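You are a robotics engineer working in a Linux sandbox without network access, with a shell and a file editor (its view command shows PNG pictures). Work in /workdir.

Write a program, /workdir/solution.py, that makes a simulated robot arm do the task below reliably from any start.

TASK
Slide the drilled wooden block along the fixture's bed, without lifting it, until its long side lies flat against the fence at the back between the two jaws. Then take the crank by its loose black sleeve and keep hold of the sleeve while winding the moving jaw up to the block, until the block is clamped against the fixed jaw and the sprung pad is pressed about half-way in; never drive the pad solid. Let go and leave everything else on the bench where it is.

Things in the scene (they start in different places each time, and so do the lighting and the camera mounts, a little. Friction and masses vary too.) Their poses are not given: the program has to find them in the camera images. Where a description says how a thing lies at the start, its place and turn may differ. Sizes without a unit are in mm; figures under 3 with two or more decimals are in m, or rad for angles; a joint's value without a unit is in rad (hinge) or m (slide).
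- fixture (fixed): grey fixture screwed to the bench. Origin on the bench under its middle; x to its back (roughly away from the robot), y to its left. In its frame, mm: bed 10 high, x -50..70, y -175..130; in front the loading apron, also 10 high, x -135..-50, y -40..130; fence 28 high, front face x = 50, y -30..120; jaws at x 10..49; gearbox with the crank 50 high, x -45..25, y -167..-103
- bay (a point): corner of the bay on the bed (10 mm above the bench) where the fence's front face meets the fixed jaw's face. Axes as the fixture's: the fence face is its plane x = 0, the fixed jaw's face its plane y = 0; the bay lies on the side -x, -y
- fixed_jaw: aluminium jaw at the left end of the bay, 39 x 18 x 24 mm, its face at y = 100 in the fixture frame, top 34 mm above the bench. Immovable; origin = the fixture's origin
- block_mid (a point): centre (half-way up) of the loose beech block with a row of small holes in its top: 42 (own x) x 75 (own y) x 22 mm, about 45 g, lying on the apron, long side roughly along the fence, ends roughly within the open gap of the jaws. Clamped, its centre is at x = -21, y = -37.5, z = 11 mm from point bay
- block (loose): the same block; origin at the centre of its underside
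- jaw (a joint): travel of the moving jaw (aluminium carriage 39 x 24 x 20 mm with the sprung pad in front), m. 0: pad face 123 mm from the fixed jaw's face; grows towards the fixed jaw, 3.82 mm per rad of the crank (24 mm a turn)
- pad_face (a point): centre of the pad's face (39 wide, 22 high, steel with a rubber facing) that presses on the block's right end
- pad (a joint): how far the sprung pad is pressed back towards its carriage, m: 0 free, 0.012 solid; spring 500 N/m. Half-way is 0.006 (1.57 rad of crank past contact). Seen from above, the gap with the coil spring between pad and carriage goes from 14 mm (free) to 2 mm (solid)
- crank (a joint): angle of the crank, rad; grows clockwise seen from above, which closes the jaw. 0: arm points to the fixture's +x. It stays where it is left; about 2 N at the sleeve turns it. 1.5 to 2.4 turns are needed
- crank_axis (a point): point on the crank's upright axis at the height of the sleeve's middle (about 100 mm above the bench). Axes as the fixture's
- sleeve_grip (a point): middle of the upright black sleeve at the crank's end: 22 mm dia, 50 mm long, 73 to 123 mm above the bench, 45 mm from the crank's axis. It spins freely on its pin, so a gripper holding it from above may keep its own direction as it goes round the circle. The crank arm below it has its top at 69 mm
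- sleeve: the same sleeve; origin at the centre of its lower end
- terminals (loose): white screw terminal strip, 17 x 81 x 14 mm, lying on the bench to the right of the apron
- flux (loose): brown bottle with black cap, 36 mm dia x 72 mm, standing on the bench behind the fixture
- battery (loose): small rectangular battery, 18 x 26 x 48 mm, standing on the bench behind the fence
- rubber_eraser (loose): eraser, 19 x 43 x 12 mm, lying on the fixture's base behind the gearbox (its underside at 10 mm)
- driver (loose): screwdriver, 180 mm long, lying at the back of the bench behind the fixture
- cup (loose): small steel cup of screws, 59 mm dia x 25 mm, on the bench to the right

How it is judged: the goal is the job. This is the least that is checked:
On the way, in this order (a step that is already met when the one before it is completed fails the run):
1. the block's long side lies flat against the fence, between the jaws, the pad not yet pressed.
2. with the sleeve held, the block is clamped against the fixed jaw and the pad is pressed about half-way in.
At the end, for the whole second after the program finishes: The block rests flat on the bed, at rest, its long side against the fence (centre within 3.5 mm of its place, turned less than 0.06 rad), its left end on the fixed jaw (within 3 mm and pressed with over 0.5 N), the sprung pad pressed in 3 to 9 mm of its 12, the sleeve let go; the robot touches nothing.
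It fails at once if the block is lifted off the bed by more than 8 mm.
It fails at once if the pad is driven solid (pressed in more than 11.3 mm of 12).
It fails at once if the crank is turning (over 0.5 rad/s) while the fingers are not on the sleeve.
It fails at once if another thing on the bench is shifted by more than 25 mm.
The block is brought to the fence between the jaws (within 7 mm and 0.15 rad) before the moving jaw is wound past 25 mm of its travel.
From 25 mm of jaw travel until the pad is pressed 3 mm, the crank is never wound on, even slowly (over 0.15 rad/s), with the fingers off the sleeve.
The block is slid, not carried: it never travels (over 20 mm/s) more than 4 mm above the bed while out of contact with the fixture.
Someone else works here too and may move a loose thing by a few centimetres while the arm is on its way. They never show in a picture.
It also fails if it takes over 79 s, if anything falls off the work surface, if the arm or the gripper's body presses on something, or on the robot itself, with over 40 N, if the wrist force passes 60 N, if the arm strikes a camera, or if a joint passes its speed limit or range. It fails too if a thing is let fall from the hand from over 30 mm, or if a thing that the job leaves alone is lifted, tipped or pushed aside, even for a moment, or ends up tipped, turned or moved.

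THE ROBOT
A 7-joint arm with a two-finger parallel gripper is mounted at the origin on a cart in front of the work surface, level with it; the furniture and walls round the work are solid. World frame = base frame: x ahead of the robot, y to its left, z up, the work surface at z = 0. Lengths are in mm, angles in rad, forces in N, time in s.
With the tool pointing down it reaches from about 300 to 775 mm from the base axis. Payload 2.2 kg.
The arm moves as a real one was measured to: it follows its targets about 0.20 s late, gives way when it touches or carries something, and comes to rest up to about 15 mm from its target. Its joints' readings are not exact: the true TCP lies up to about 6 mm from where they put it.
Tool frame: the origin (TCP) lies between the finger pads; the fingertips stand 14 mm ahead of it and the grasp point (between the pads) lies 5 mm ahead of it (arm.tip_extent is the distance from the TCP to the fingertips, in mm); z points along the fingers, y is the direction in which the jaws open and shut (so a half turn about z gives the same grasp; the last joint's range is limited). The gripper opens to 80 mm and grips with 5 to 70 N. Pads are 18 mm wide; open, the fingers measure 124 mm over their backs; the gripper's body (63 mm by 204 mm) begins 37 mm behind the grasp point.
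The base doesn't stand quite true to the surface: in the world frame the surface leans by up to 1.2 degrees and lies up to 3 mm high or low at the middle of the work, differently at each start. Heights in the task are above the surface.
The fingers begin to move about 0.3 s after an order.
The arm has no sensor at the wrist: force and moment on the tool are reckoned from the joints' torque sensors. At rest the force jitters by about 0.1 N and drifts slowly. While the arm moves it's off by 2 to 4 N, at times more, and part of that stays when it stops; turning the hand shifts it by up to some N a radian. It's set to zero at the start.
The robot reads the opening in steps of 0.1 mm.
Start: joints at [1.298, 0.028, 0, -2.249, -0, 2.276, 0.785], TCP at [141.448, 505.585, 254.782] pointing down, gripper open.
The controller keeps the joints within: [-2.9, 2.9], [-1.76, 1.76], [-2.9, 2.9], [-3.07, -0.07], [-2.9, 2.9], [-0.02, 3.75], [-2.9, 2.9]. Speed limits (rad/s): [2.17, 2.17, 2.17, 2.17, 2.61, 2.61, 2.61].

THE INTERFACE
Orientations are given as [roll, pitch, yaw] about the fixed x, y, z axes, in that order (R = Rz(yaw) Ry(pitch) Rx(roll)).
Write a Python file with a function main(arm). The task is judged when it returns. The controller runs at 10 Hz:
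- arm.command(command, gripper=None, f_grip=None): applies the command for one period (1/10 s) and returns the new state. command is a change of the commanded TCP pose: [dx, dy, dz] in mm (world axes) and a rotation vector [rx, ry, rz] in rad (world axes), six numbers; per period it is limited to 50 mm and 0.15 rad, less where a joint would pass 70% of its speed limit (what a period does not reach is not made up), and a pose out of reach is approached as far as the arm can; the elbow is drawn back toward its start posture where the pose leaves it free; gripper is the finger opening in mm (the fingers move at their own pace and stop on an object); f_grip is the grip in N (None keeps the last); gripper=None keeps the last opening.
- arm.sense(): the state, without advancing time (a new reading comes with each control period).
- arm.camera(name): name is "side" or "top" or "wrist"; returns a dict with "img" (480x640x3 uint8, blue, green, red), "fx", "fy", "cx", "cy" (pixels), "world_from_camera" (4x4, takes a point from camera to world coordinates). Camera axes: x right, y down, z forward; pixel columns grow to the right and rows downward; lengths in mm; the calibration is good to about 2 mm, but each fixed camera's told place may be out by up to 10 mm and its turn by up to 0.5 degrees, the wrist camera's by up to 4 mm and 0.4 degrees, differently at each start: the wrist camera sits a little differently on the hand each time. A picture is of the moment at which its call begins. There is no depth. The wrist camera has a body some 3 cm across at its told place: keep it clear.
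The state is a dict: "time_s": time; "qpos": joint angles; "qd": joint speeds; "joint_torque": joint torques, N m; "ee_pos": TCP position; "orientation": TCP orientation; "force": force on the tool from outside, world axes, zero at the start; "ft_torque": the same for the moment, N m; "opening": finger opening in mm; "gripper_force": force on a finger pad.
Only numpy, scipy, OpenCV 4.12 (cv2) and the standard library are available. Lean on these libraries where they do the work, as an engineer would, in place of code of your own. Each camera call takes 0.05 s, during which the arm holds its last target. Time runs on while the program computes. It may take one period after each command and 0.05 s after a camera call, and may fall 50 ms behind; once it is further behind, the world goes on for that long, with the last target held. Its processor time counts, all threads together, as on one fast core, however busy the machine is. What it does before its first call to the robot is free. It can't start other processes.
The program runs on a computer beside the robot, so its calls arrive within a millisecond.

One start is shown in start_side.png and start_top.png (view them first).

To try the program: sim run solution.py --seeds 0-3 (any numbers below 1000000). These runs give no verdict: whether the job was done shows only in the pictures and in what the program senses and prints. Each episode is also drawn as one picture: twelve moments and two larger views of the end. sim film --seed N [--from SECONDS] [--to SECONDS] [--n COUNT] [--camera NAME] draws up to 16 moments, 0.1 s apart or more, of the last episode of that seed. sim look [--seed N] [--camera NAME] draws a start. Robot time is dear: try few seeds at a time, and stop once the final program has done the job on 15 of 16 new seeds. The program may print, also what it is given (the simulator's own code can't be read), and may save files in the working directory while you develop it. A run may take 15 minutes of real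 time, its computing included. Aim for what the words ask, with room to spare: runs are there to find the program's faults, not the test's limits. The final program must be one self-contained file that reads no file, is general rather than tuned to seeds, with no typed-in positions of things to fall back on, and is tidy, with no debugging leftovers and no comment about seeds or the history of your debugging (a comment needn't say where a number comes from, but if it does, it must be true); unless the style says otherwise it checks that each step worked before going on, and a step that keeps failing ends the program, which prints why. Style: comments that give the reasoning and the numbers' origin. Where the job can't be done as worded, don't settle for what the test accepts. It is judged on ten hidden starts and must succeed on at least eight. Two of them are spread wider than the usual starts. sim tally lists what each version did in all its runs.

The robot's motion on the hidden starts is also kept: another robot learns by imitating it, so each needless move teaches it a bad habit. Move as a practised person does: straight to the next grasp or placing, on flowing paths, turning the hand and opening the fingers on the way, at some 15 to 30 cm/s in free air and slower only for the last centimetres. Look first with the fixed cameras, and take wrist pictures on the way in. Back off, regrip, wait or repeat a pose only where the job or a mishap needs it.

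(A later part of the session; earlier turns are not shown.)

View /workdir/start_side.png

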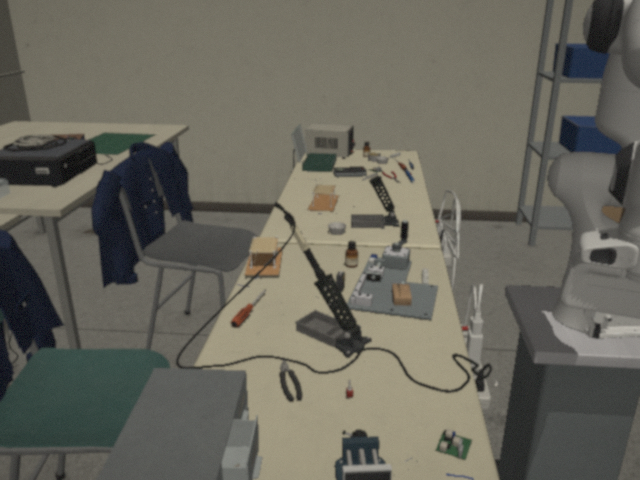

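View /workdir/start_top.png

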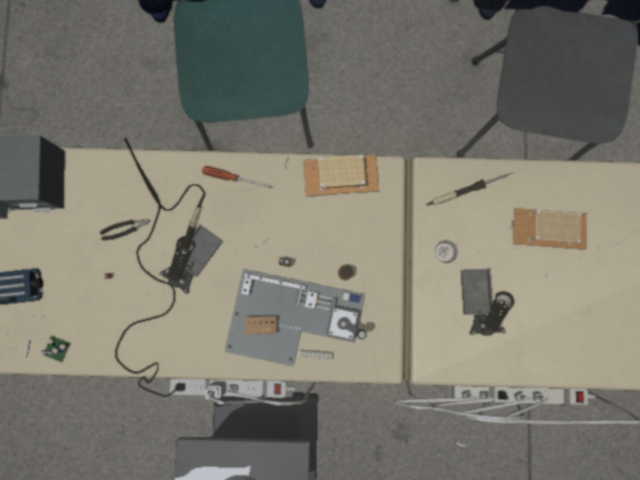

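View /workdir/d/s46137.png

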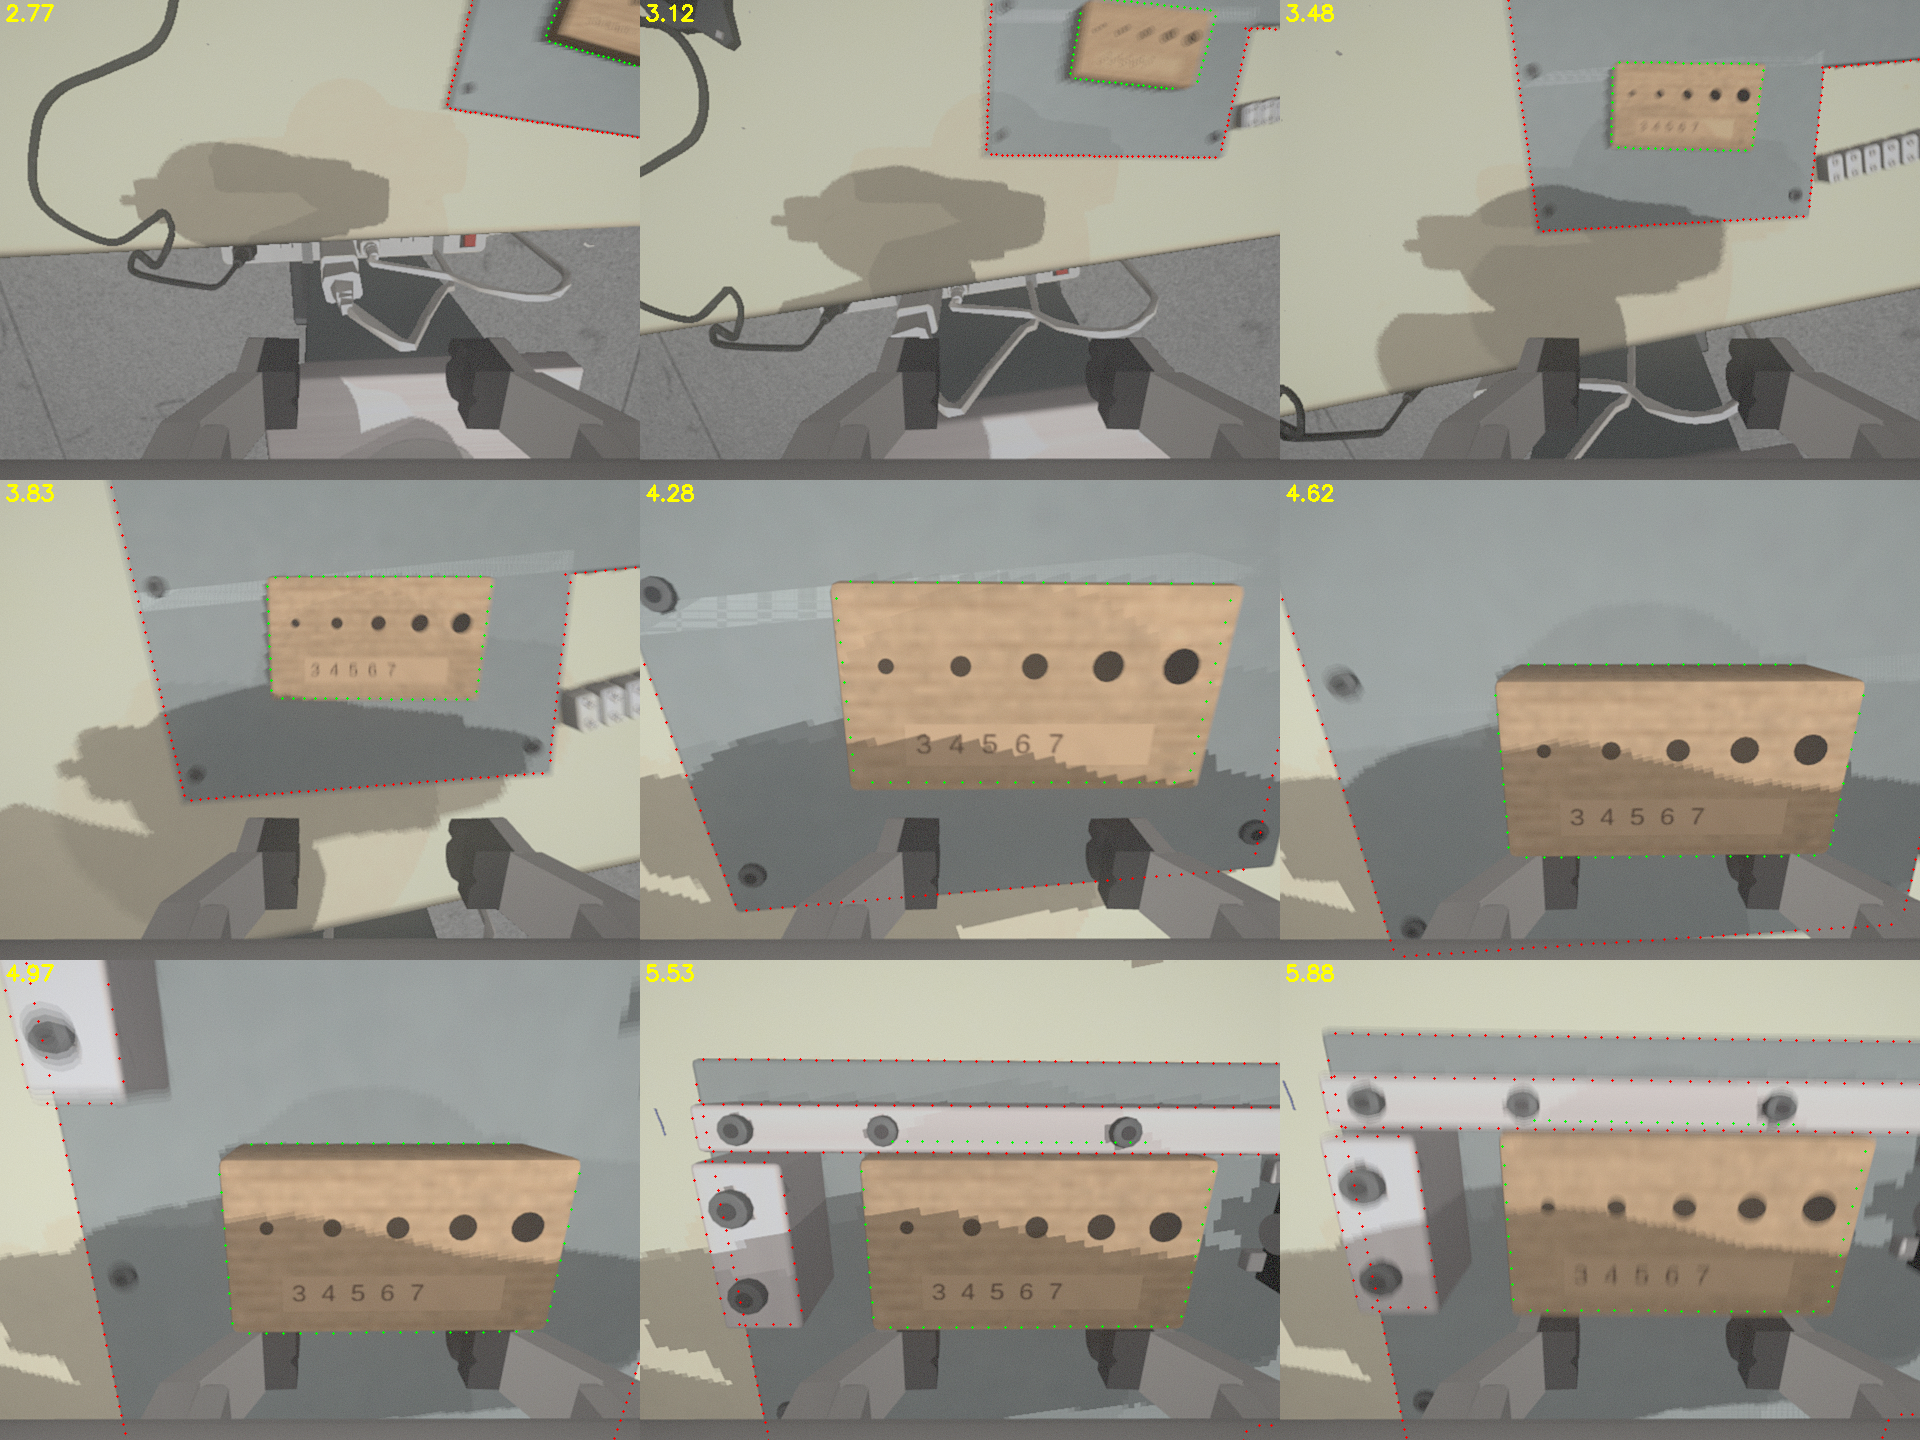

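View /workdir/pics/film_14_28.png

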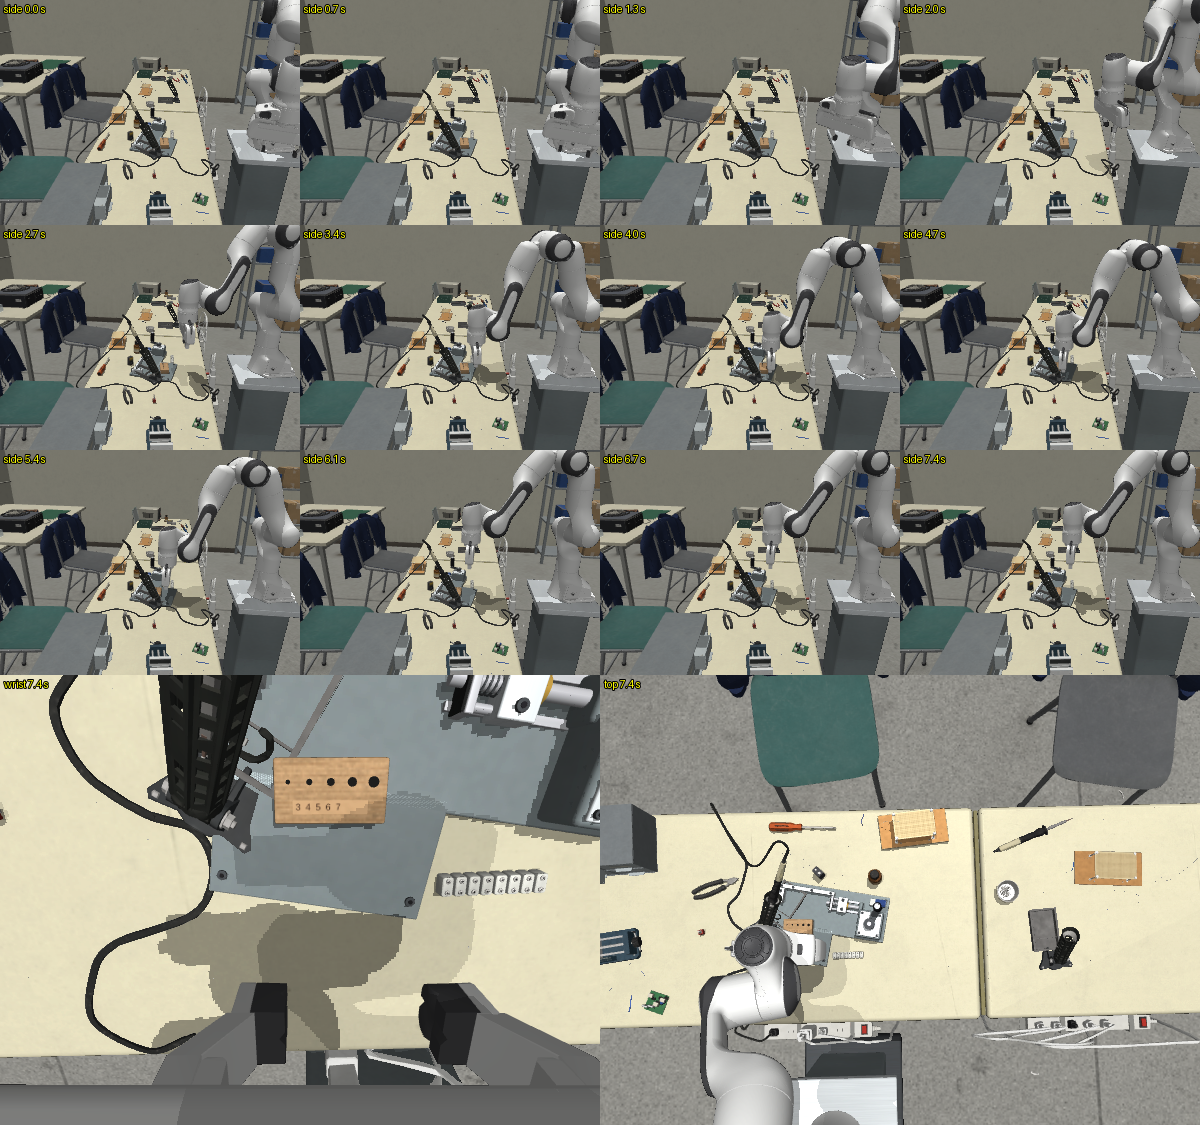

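```bash
cd /workdir; cat > lg2.py <<'E'
import sys,pickle,numpy as np
np.set_printoptions(precision=1, suppress=True, linewidth=200)
log,pics=pickle.load(open('d/rec_%s.pkl'%sys.argv[1],'rb'))
T=pics[0][2]['ee_pos'].copy();H=[];t=[]
for c,k,s in log:
    T=T+c[:3];H.append(T);t.append(s['time_s']);due=np.array([np.interp(t[-1]-.2,t,v) for v in np.array(H).T])
    if float(sys.argv[2])<=s['time_s']<=float(sys.argv[3]): print('%.2f'%s['time_s'],c[:3],s['ee_pos'],'err',s['ee_pos']-due,'q',s['qpos'],'qd',s['qd'])
E
python3 lg2.py 46344 1 9.4; python3 lg2.py 46344 16 19
```

```text
1.08 [  7.6 -21.4  -1.8] [175.8 440.  242.4] err [ 7.5  8.2 -6.6] q [ 1.2 -0.1 -0.  -2.4 -0.   2.3  0.9] qd [-0.2 -0.4 -0.1 -0.5  0.   0.1  0.3]
1.18 [  7.6 -21.5  -1.8] [184.1 418.5 241.2] err [ 8.2  8.  -6.1] q [ 1.2 -0.1 -0.1 -2.5  0.   2.3  0.9] qd [-0.2 -0.5 -0.1 -0.5  0.   0.1  0.3]
1.28 [  7.6 -21.6  -1.9] [192.  396.3 239.9] err [ 8.5  7.2 -5.6] q [ 1.2 -0.2 -0.1 -2.5 -0.   2.3  1. ] qd [-0.3 -0.5 -0.1 -0.5 -0.   0.1  0.3]
1.38 [  7.7 -21.6  -2. ] [199.8 373.9 238.4] err [ 8.6  6.3 -5.2] q [ 1.2 -0.2 -0.1 -2.6 -0.   2.3  1. ] qd [-0.3 -0.5 -0.1 -0.5 -0.1  0.1  0.3]
1.48 [  7.7 -21.6  -2.1] [207.4 351.4 236.8] err [ 8.6  5.4 -5. ] q [ 1.1 -0.3 -0.1 -2.6 -0.   2.3  1. ] qd [-0.3 -0.4 -0.1 -0.5 -0.1  0.   0.3]
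1.58 [  7.8 -21.6  -2.1] [215. 329. 235.] err [ 8.5  4.5 -4.8] q [ 1.1 -0.3 -0.1 -2.7 -0.   2.3  1.1] qd [-0.4 -0.4 -0.1 -0.5 -0.1  0.   0.3]
1.68 [  7.8 -21.6  -2.2] [222.6 306.6 233.1] err [ 8.5  3.7 -4.6] q [ 1.1 -0.3 -0.1 -2.7 -0.   2.3  1.1] qd [-0.4 -0.4 -0.1 -0.4 -0.1  0.   0.2]
1.78 [  7.9 -21.7  -2.2] [230.4 284.1 231.2] err [ 8.4  2.8 -4.4] q [ 1.  -0.4 -0.1 -2.7 -0.1  2.3  1.1] qd [-0.4 -0.4 -0.1 -0.4 -0.1  0.   0.2]
1.88 [  8.  -21.7  -2.3] [238.3 261.7 229.3] err [ 8.5  2.  -4.1] q [ 1.  -0.4 -0.1 -2.8 -0.1  2.3  1.1] qd [-0.5 -0.4 -0.2 -0.4 -0.2  0.   0.2]
1.98 [  8.1 -21.8  -2.3] [246.2 239.2 227.4] err [ 8.4  1.2 -3.9] q [ 0.9 -0.5 -0.2 -2.8 -0.1  2.3  1.1] qd [-0.5 -0.3 -0.2 -0.3 -0.2  0.   0.1]
2.08 [  8.1 -21.9  -2.4] [254.1 216.6 225.4] err [ 8.4  0.3 -3.6] q [ 0.9 -0.5 -0.2 -2.8 -0.1  2.3  1.2] qd [-0.5 -0.3 -0.2 -0.3 -0.2  0.   0.1]
2.18 [  8.2 -22.1  -2.5] [261.9 193.9 223.3] err [ 8.2 -0.6 -3.3] q [ 0.8 -0.5 -0.2 -2.9 -0.1  2.3  1.2] qd [-0.5 -0.3 -0.2 -0.2 -0.2 -0.   0.1]
2.28 [  8.3 -22.2  -2.6] [269.6 171.  221.3] err [ 7.7 -1.5 -2.9] q [ 0.8 -0.5 -0.2 -2.9 -0.2  2.3  1.2] qd [-0.5 -0.2 -0.2 -0.2 -0.2 -0.   0. ]
2.38 [  8.5 -22.4  -2.7] [277.2 148.1 219.3] err [ 7.1 -2.4 -2.4] q [ 0.7 -0.6 -0.3 -2.9 -0.2  2.3  1.2] qd [-0.5 -0.1 -0.3 -0.1 -0.3  0.  -0. ]
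2.48 [  8.6 -22.7  -2.8] [284.9 125.2 217.3] err [ 6.4 -3.  -1.8] q [ 0.7 -0.6 -0.3 -2.9 -0.2  2.3  1.2] qd [-0.5 -0.1 -0.3 -0.1 -0.3  0.  -0. ]
2.58 [  8.8 -23.   -2.9] [292.6 102.4 215.2] err [ 5.7 -3.3 -1.3] q [ 0.6 -0.6 -0.3 -2.9 -0.2  2.3  1.2] qd [-0.5 -0.  -0.3 -0.  -0.3  0.1 -0. ]
2.68 [  9.  -23.4  -3.1] [300.   79.9 213.4] err [ 4.5 -3.2 -0.3] q [ 0.6 -0.6 -0.3 -2.9 -0.3  2.3  1.2] qd [-0.5  0.  -0.3 -0.  -0.3  0.1 -0. ]
2.78 [  9.2 -23.8  -3.7] [306.9  57.5 212.1] err [ 2.5 -2.6  1.4] q [ 0.5 -0.6 -0.4 -2.9 -0.3  2.4  1.2] qd [-0.5  0.  -0.4 -0.  -0.2  0.1 -0.2]
2.93 [ 18.4 -41.8 -10.2] [314.6  25.5 207.7] err [-3.3  0.8  1.9] q [ 0.4 -0.6 -0.4 -2.9 -0.3  2.4  1.1] qd [-0.3  0.1 -0.3  0.  -0.1  0.2 -0.3]
3.03 [ 11.5 -25.8 -11.2] [321.8   5.3 204. ] err [-6.8  6.3  3.5] q [ 0.4 -0.5 -0.5 -2.9 -0.3  2.4  1.1] qd [-0.3  0.4 -0.6  0.2 -0.1  0.4 -0.4]
3.13 [  9.7 -22.2 -15.4] [332.8 -20.9 198.2] err [-8.1  8.   4.5] q [ 0.4 -0.5 -0.5 -2.9 -0.3  2.5  1. ] qd [-0.2  0.6 -0.6  0.3  0.   0.5 -0.6]
3.28 [  9.7 -24.9 -31.8] [347.7 -60.1 183.4] err [-9.6  5.8  8.6] q [ 0.4 -0.4 -0.6 -2.9 -0.3  2.5  1. ] qd [-0.   0.7 -0.4  0.3  0.2  0.5 -0.4]
3.38 [  4.4 -10.4 -21.6] [354.8 -76.4 169.1] err [-10.5   8.9  12.5] q [ 0.4 -0.3 -0.7 -2.8 -0.3  2.6  0.9] qd [ 0.2  0.9 -0.5  0.2  1.   0.8 -0.9]
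3.48 [  3.2  -6.9 -20.4] [360.3 -89.4 149.6] err [-11.4  12.6  14.3] q [ 0.4 -0.2 -0.7 -2.8 -0.1  2.7  0.8] qd [ 0.2  1.1 -0.2  0.2  1.5  0.7 -1.3]
3.63 [  2.1  -5.  -26.8] [ 366.5 -104.6  120.5] err [-11.2  11.2  16.9] q [ 0.4 -0.  -0.7 -2.8  0.1  2.8  0.6] qd [ 0.1  1.   0.1  0.2  1.2  0.4 -0.9]
3.73 [  1.3  -1.8 -15. ] [ 370.8 -110.   105.2] err [-9.3 10.9 20.8] q [ 0.4  0.  -0.7 -2.8  0.2  2.8  0.5] qd [-0.1  0.8  0.5  0.2  1.5  0.4 -1.1]
3.83 [  1.2  -1.3 -13.1] [ 375.6 -111.6   90.6] err [-5.9 12.7 24.1] q [ 0.4  0.1 -0.6 -2.7  0.4  2.8  0.4] qd [-0.5  0.7  0.8  0.2  1.1  0.3 -0.8]
3.98 [  1.   -1.2 -15. ] [ 378.7 -114.    68.4] err [-4.6 12.6 23.3] q [ 0.3  0.2 -0.5 -2.7  0.5  2.9  0.3] qd [-0.5  0.5  0.6  0.2  0.5  0.2 -0.4]
4.08 [ 0.7 -1.3 -4.5] [ 379.1 -116.5   55.7] err [-5.2 11.3 22.3] q [ 0.3  0.3 -0.4 -2.7  0.5  2.9  0.3] qd [-0.6  0.4  0.7  0.2  0.5  0.2 -0.4]
4.23 [ 1.1 -1.5 -4.4] [ 379.2 -120.4   40.7] err [-6.2  8.8 19.4] q [ 0.2  0.3 -0.4 -2.7  0.6  2.9  0.2] qd [-0.3  0.3  0.3  0.1  0.1  0.1 -0.1]
4.33 [ 5.4 -1.4 -0.8] [ 379.9 -122.8   35. ] err [-6.2  7.6 17.5] q [ 0.1  0.3 -0.3 -2.7  0.6  2.9  0.2] qd [-0.3  0.2  0.2  0.1 -0.   0.1 -0. ]
4.43 [ 8.9 -1.3  0.1] [ 382.4 -124.2   31.9] err [-4.4  7.2 17.2] q [ 0.1  0.4 -0.3 -2.6  0.6  2.9  0.2] qd [-0.2  0.1  0.2  0.1  0.  -0.   0. ]
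4.58 [12.9 -1.7  0.3] [ 391.7 -126.1   31.3] err [-5.   7.4 17.4] q [ 0.1  0.4 -0.3 -2.6  0.6  2.9  0.2] qd [-0.1  0.1  0.1  0.2 -0.  -0.  -0. ]
4.68 [ 7.7 -0.7  0.1] [ 400.  -126.9   32. ] err [-5.5  7.8 17.9] q [ 0.1  0.4 -0.3 -2.6  0.6  2.9  0.2] qd [-0.1  0.1  0.1  0.2 -0.3 -0.  -0. ]
4.78 [ 7.3 -0.6  0.1] [ 409.6 -127.5   32.6] err [-4.5  8.3 18.4] q [ 0.1  0.4 -0.3 -2.6  0.5  2.9  0.2] qd [-0.1  0.1  0.1  0.2 -0.3 -0.1 -0.1]
4.93 [11.5 -0.8  0. ] [ 421.6 -128.5   32.7] err [-3.8  8.3 18.3] q [ 0.1  0.4 -0.3 -2.5  0.5  2.9  0.2] qd [-0.1  0.1  0.1  0.2 -0.2 -0.1 -0.1]
5.03 [ 7.7 -0.5  0. ] [ 428.2 -129.4   32.6] err [-4.6  8.  18.1] q [ 0.1  0.4 -0.3 -2.5  0.5  2.9  0.2] qd [-0.1  0.1  0.1  0.2 -0.3 -0.1 -0.2]
5.13 [ 9.4 -0.   0. ] [ 436.3 -130.    32.8] err [-4.2  7.9 18.3] q [ 0.   0.4 -0.3 -2.5  0.4  2.9  0.2] qd [-0.1  0.1  0.1  0.2 -0.3 -0.1 -0.1]
5.28 [16.   0.   0.6] [ 448.7 -130.8   33. ] err [-4.3  7.7 18.5] q [ 0.   0.4 -0.2 -2.5  0.4  2.9  0.2] qd [-0.1  0.1  0.1  0.2 -0.2 -0.1 -0. ]
5.38 [10.7  0.2  0.4] [ 457.  -131.1   33.3] err [-6.   7.4 18.6] q [ 0.   0.4 -0.2 -2.4  0.4  2.9  0.2] qd [-0.   0.1  0.   0.3 -0.2 -0.2 -0. ]
5.48 [8.4 0.3 0.2] [ 468.  -131.1   34.2] err [-5.7  7.4 19.1] q [ 0.   0.5 -0.2 -2.4  0.4  2.8  0.2] qd [-0.   0.1  0.   0.3 -0.1 -0.2  0. ]
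5.58 [5.  0.2 0.1] [ 478.8 -130.9   34.9] err [-5.6  7.4 19.4] q [ 0.   0.5 -0.2 -2.4  0.4  2.8  0.2] qd [-0.   0.1  0.1  0.3 -0.1 -0.2  0.1]
5.68 [1.4 0.1 0.1] [ 487.4 -130.8   34.9] err [-5.4  7.2 19.2] q [ 0.   0.5 -0.2 -2.3  0.3  2.8  0.2] qd [-0.1  0.1  0.1  0.2 -0.1 -0.1  0.1]
5.78 [0.2 0.1 0. ] [ 490.9 -130.8   34.1] err [-6.9  6.9 18.3] q [ 0.   0.5 -0.2 -2.3  0.3  2.8  0.2] qd [-0.1  0.   0.   0.  -0.1 -0.1  0.1]
5.88 [2.  0.3 0. ] [ 491.  -130.9   33.9] err [-8.1  6.7 18. ] q [-0.   0.5 -0.2 -2.3  0.3  2.8  0.2] qd [-0.1 -0.   0.1  0.  -0.1 -0.   0.1]
6.03 [1.5 0.1 0. ] [ 491.3 -130.9   33.7] err [-9.   6.4 17.8] q [-0.   0.5 -0.2 -2.3  0.3  2.8  0.2] qd [-0.  -0.   0.   0.  -0.1 -0.   0.1]
6.18 [1.5 0.1 0. ] [ 491.5 -130.9   33.6] err [-10.8   6.2  17.7] q [-0.   0.5 -0.2 -2.3  0.3  2.8  0.2] qd [-0.  -0.   0.   0.  -0.1 -0.   0.1]
6.33 [-22.8   5.5  19.4] [ 491.5 -131.    33.5] err [-12.3   6.1  17.6] q [-0.   0.5 -0.2 -2.3  0.3  2.8  0.3] qd [-0.  -0.   0.  -0.  -0.1 -0.   0. ]
6.43 [-9.8 -0.7  5.2] [ 490.7 -130.8   34.2] err [-6.   4.4 11.9] q [-0.   0.5 -0.2 -2.3  0.3  2.8  0.3] qd [ 0.  -0.1  0.  -0.1 -0.1  0.   0. ]
6.53 [-6.8 -0.7 14. ] [ 487.1 -129.8   37.8] err [5.6 1.8 2.5] q [-0.   0.5 -0.2 -2.3  0.3  2.8  0.3] qd [-0.  -0.2  0.  -0.2 -0.1 -0.   0.1]
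6.68 [-1.3 -0.8 33.1] [ 479.6 -129.5   49.5] err [11.2  3.2  2. ] q [-0.   0.4 -0.2 -2.4  0.2  2.8  0.3] qd [-0.  -0.4 -0.  -0.2 -0.2 -0.1  0.1]
6.78 [-1.1 -0.7 26.7] [ 476.4 -130.7   63.4] err [11.9  2.6 -2.1] q [-0.   0.4 -0.2 -2.4  0.2  2.8  0.3] qd [ 0.  -0.5 -0.1 -0.1 -0.4 -0.4  0.3]
6.88 [-0.8 -1.8 26.9] [ 476.5 -133.2   86.9] err [12.9  0.6 -0.7] q [-0.   0.3 -0.2 -2.4  0.2  2.7  0.3] qd [-0.  -0.7 -0.1 -0.  -0.4 -0.6  0.3]
7.03 [  3.2 -26.1  29.1] [ 477.9 -136.1  130.4] err [15.8 -0.8  2.7] q [-0.   0.2 -0.2 -2.4  0.1  2.6  0.4] qd [ 0.  -0.7 -0.1 -0.  -0.3 -0.6  0.1]
7.13 [  3.3 -25.2   8.2] [ 476.3 -141.6  155.4] err [13.5  3.4  4.6] q [-0.   0.1 -0.2 -2.4  0.1  2.6  0.4] qd [-0.1 -0.5 -0.2  0.  -0.2 -0.6 -0. ]
7.23 [  3.7 -26.5   3.5] [ 473.9 -157.1  176.4] err [8.9 5.2 6.1] q [-0.1  0.1 -0.3 -2.4  0.1  2.5  0.4] qd [-0.3 -0.3 -0.1  0.2 -0.1 -0.4 -0.2]
7.38 [  5.6 -40.2   0.7] [ 471.1 -193.1  194.4] err [ 1.   7.6 14.1] q [-0.1  0.1 -0.3 -2.4  0.1  2.5  0.3] qd [-0.3  0.  -0.1  0.2 -0.  -0.2 -0.4]
7.48 [  4.1 -27.   -1.4] [ 469.5 -217.7  199.8] err [-4.3  9.7 17.5] q [-0.1  0.1 -0.3 -2.3  0.1  2.4  0.3] qd [-0.4  0.2 -0.1  0.4 -0.  -0.2 -0.5]
7.58 [  4.4 -26.2  -2.3] [ 469.8 -246.5  202.6] err [-7.7  7.7 19.9] q [-0.2  0.1 -0.3 -2.3  0.1  2.4  0.2] qd [-0.4  0.4 -0.   0.5  0.  -0.2 -0.5]
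7.73 [  7.9 -35.   -5.6] [ 472.6 -287.3  201.6] err [-11.3   7.   21.4] q [-0.2  0.2 -0.3 -2.2  0.1  2.4  0.1] qd [-0.3  0.4  0.   0.5  0.1 -0.1 -0.4]
7.83 [  4.7 -18.3  -8.5] [ 476.3 -309.5  198.5] err [-12.4   9.6  21.3] q [-0.3  0.2 -0.3 -2.1  0.1  2.4  0.1] qd [-0.3  0.5  0.   0.6  0.2 -0.1 -0.4]
7.93 [  1.9  -2.8 -17.9] [ 481.4 -332.6  193.8] err [-12.5   9.8  20.3] q [-0.3  0.3 -0.3 -2.1  0.1  2.4  0.1] qd [-0.3  0.5  0.1  0.6  0.2 -0.1 -0.3]
8.08 [  0.5  -0.2 -23.8] [ 486.6 -353.9  176.6] err [-13.    8.2  20.5] q [-0.4  0.4 -0.3 -2.   0.1  2.4  0. ] qd [-0.2  0.4  0.1  0.3  0.1 -0.  -0.1]
8.18 [  0.9  -0.3 -12.2] [ 488.8 -356.3  160.3] err [-11.8   7.2  21.1] q [-0.4  0.4 -0.3 -2.   0.1  2.4  0. ] qd [-0.1  0.4  0.2  0.1  0.1  0.2 -0. ]
8.28 [ 1.3 -0.3 -9.6] [ 491.4 -355.   142.4] err [-9.6  8.7 19.1] q [-0.4  0.4 -0.3 -2.   0.1  2.4  0. ] qd [-0.1  0.4  0.2  0.1  0.   0.2 -0. ]
8.38 [ 1.4 -0.8 -6.1] [ 493.5 -353.5  126.8] err [-8.5 10.5 15.6] q [-0.4  0.5 -0.2 -2.   0.1  2.4  0. ] qd [-0.1  0.3  0.1  0.1  0.   0.2  0. ]
8.48 [ 1.3 -1.3 -2.3] [ 495.3 -353.3  115.7] err [-8.  11.  14.1] q [-0.4  0.5 -0.2 -2.   0.1  2.4  0. ] qd [-0.1  0.2  0.1  0.1 -0.   0.1 -0. ]
8.58 [ 1.2 -1.5 -0.9] [ 496.9 -354.4  109.4] err [-7.7 10.6 14. ] q [-0.4  0.5 -0.2 -2.   0.1  2.5  0. ] qd [-0.1  0.1  0.1  0.1 -0.   0.  -0. ]
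8.68 [ 0.9 -1.6 -0.3] [ 498.6 -356.3  107.1] err [-7.4 10.  14. ] q [-0.4  0.5 -0.2 -2.   0.1  2.5  0. ] qd [-0.1  0.1  0.1  0.1 -0.   0.   0. ]
8.78 [ 0.4 -1.   0. ] [ 500.4 -358.5  107. ] err [-6.8  9.3 14.8] q [-0.4  0.5 -0.2 -2.   0.1  2.5  0. ] qd [-0.1  0.   0.1  0.1  0.   0.  -0. ]
8.88 [-0.1 -0.3  0. ] [ 501.8 -360.4  107.6] err [-6.3  9.1 15.6] q [-0.4  0.5 -0.2 -1.9  0.1  2.5  0. ] qd [-0.1  0.   0.1  0.1  0.   0.  -0. ]
8.98 [-0.6  0.2  0. ] [ 502.7 -361.4  107.9] err [-5.9  9.  16. ] q [-0.4  0.5 -0.2 -1.9  0.1  2.5  0. ] qd [-0.1  0.   0.1  0.   0.   0.   0. ]
9.08 [-0.8  0.5  0. ] [ 503.6 -360.5  107.7] err [-4.8 10.3 15.7] q [-0.5  0.5 -0.2 -1.9  0.1  2.5  0. ] qd [-0.   0.   0.1  0.   0.  -0.   0. ]
9.18 [-1.1  0.3  0. ] [ 504.3 -359.5  107.4] err [-3.5 11.1 15.5] q [-0.5  0.5 -0.2 -1.9  0.1  2.5  0. ] qd [-0.   0.   0.1 -0.  -0.   0.   0. ]
9.28 [0. 0. 0.] [ 504.4 -359.4  107.2] err [-2.7 10.6 15.3] q [-0.5  0.5 -0.2 -1.9  0.1  2.5  0. ] qd [-0.1  0.   0.1  0.  -0.  -0.  -0. ]
9.38 [-4.5  9.4 15.2] [ 504.4 -359.5  107.3] err [-1.5 10.3 15.3] q [-0.5  0.5 -0.2 -1.9  0.1  2.5  0. ] qd [-0.1 -0.   0.   0.   0.  -0.   0. ]
16.08 [-1.4  0.6 -0.8] [ 491.4 -295.5  196.3] err [9.1 2.4 8.9] q [-0.6  0.3  0.  -2.1  0.   2.4  0.2] qd [ 0.  -0.1  0.  -0.2 -0.  -0.   0.1]
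16.18 [-1.  -0.5 -0.7] [ 488.1 -291.5  196.3] err [7.3 2.2 9.2] q [-0.6  0.2  0.  -2.1  0.   2.4  0.2] qd [ 0.  -0.1  0.  -0.1  0.  -0.   0. ]
16.33 [0. 0. 0.] [ 484.7 -289.5  195.9] err [ 5.9  3.9 10.1] q [-0.6  0.2  0.  -2.1  0.   2.4  0.2] qd [ 0. -0.  0. -0. -0.  0.  0.]
```

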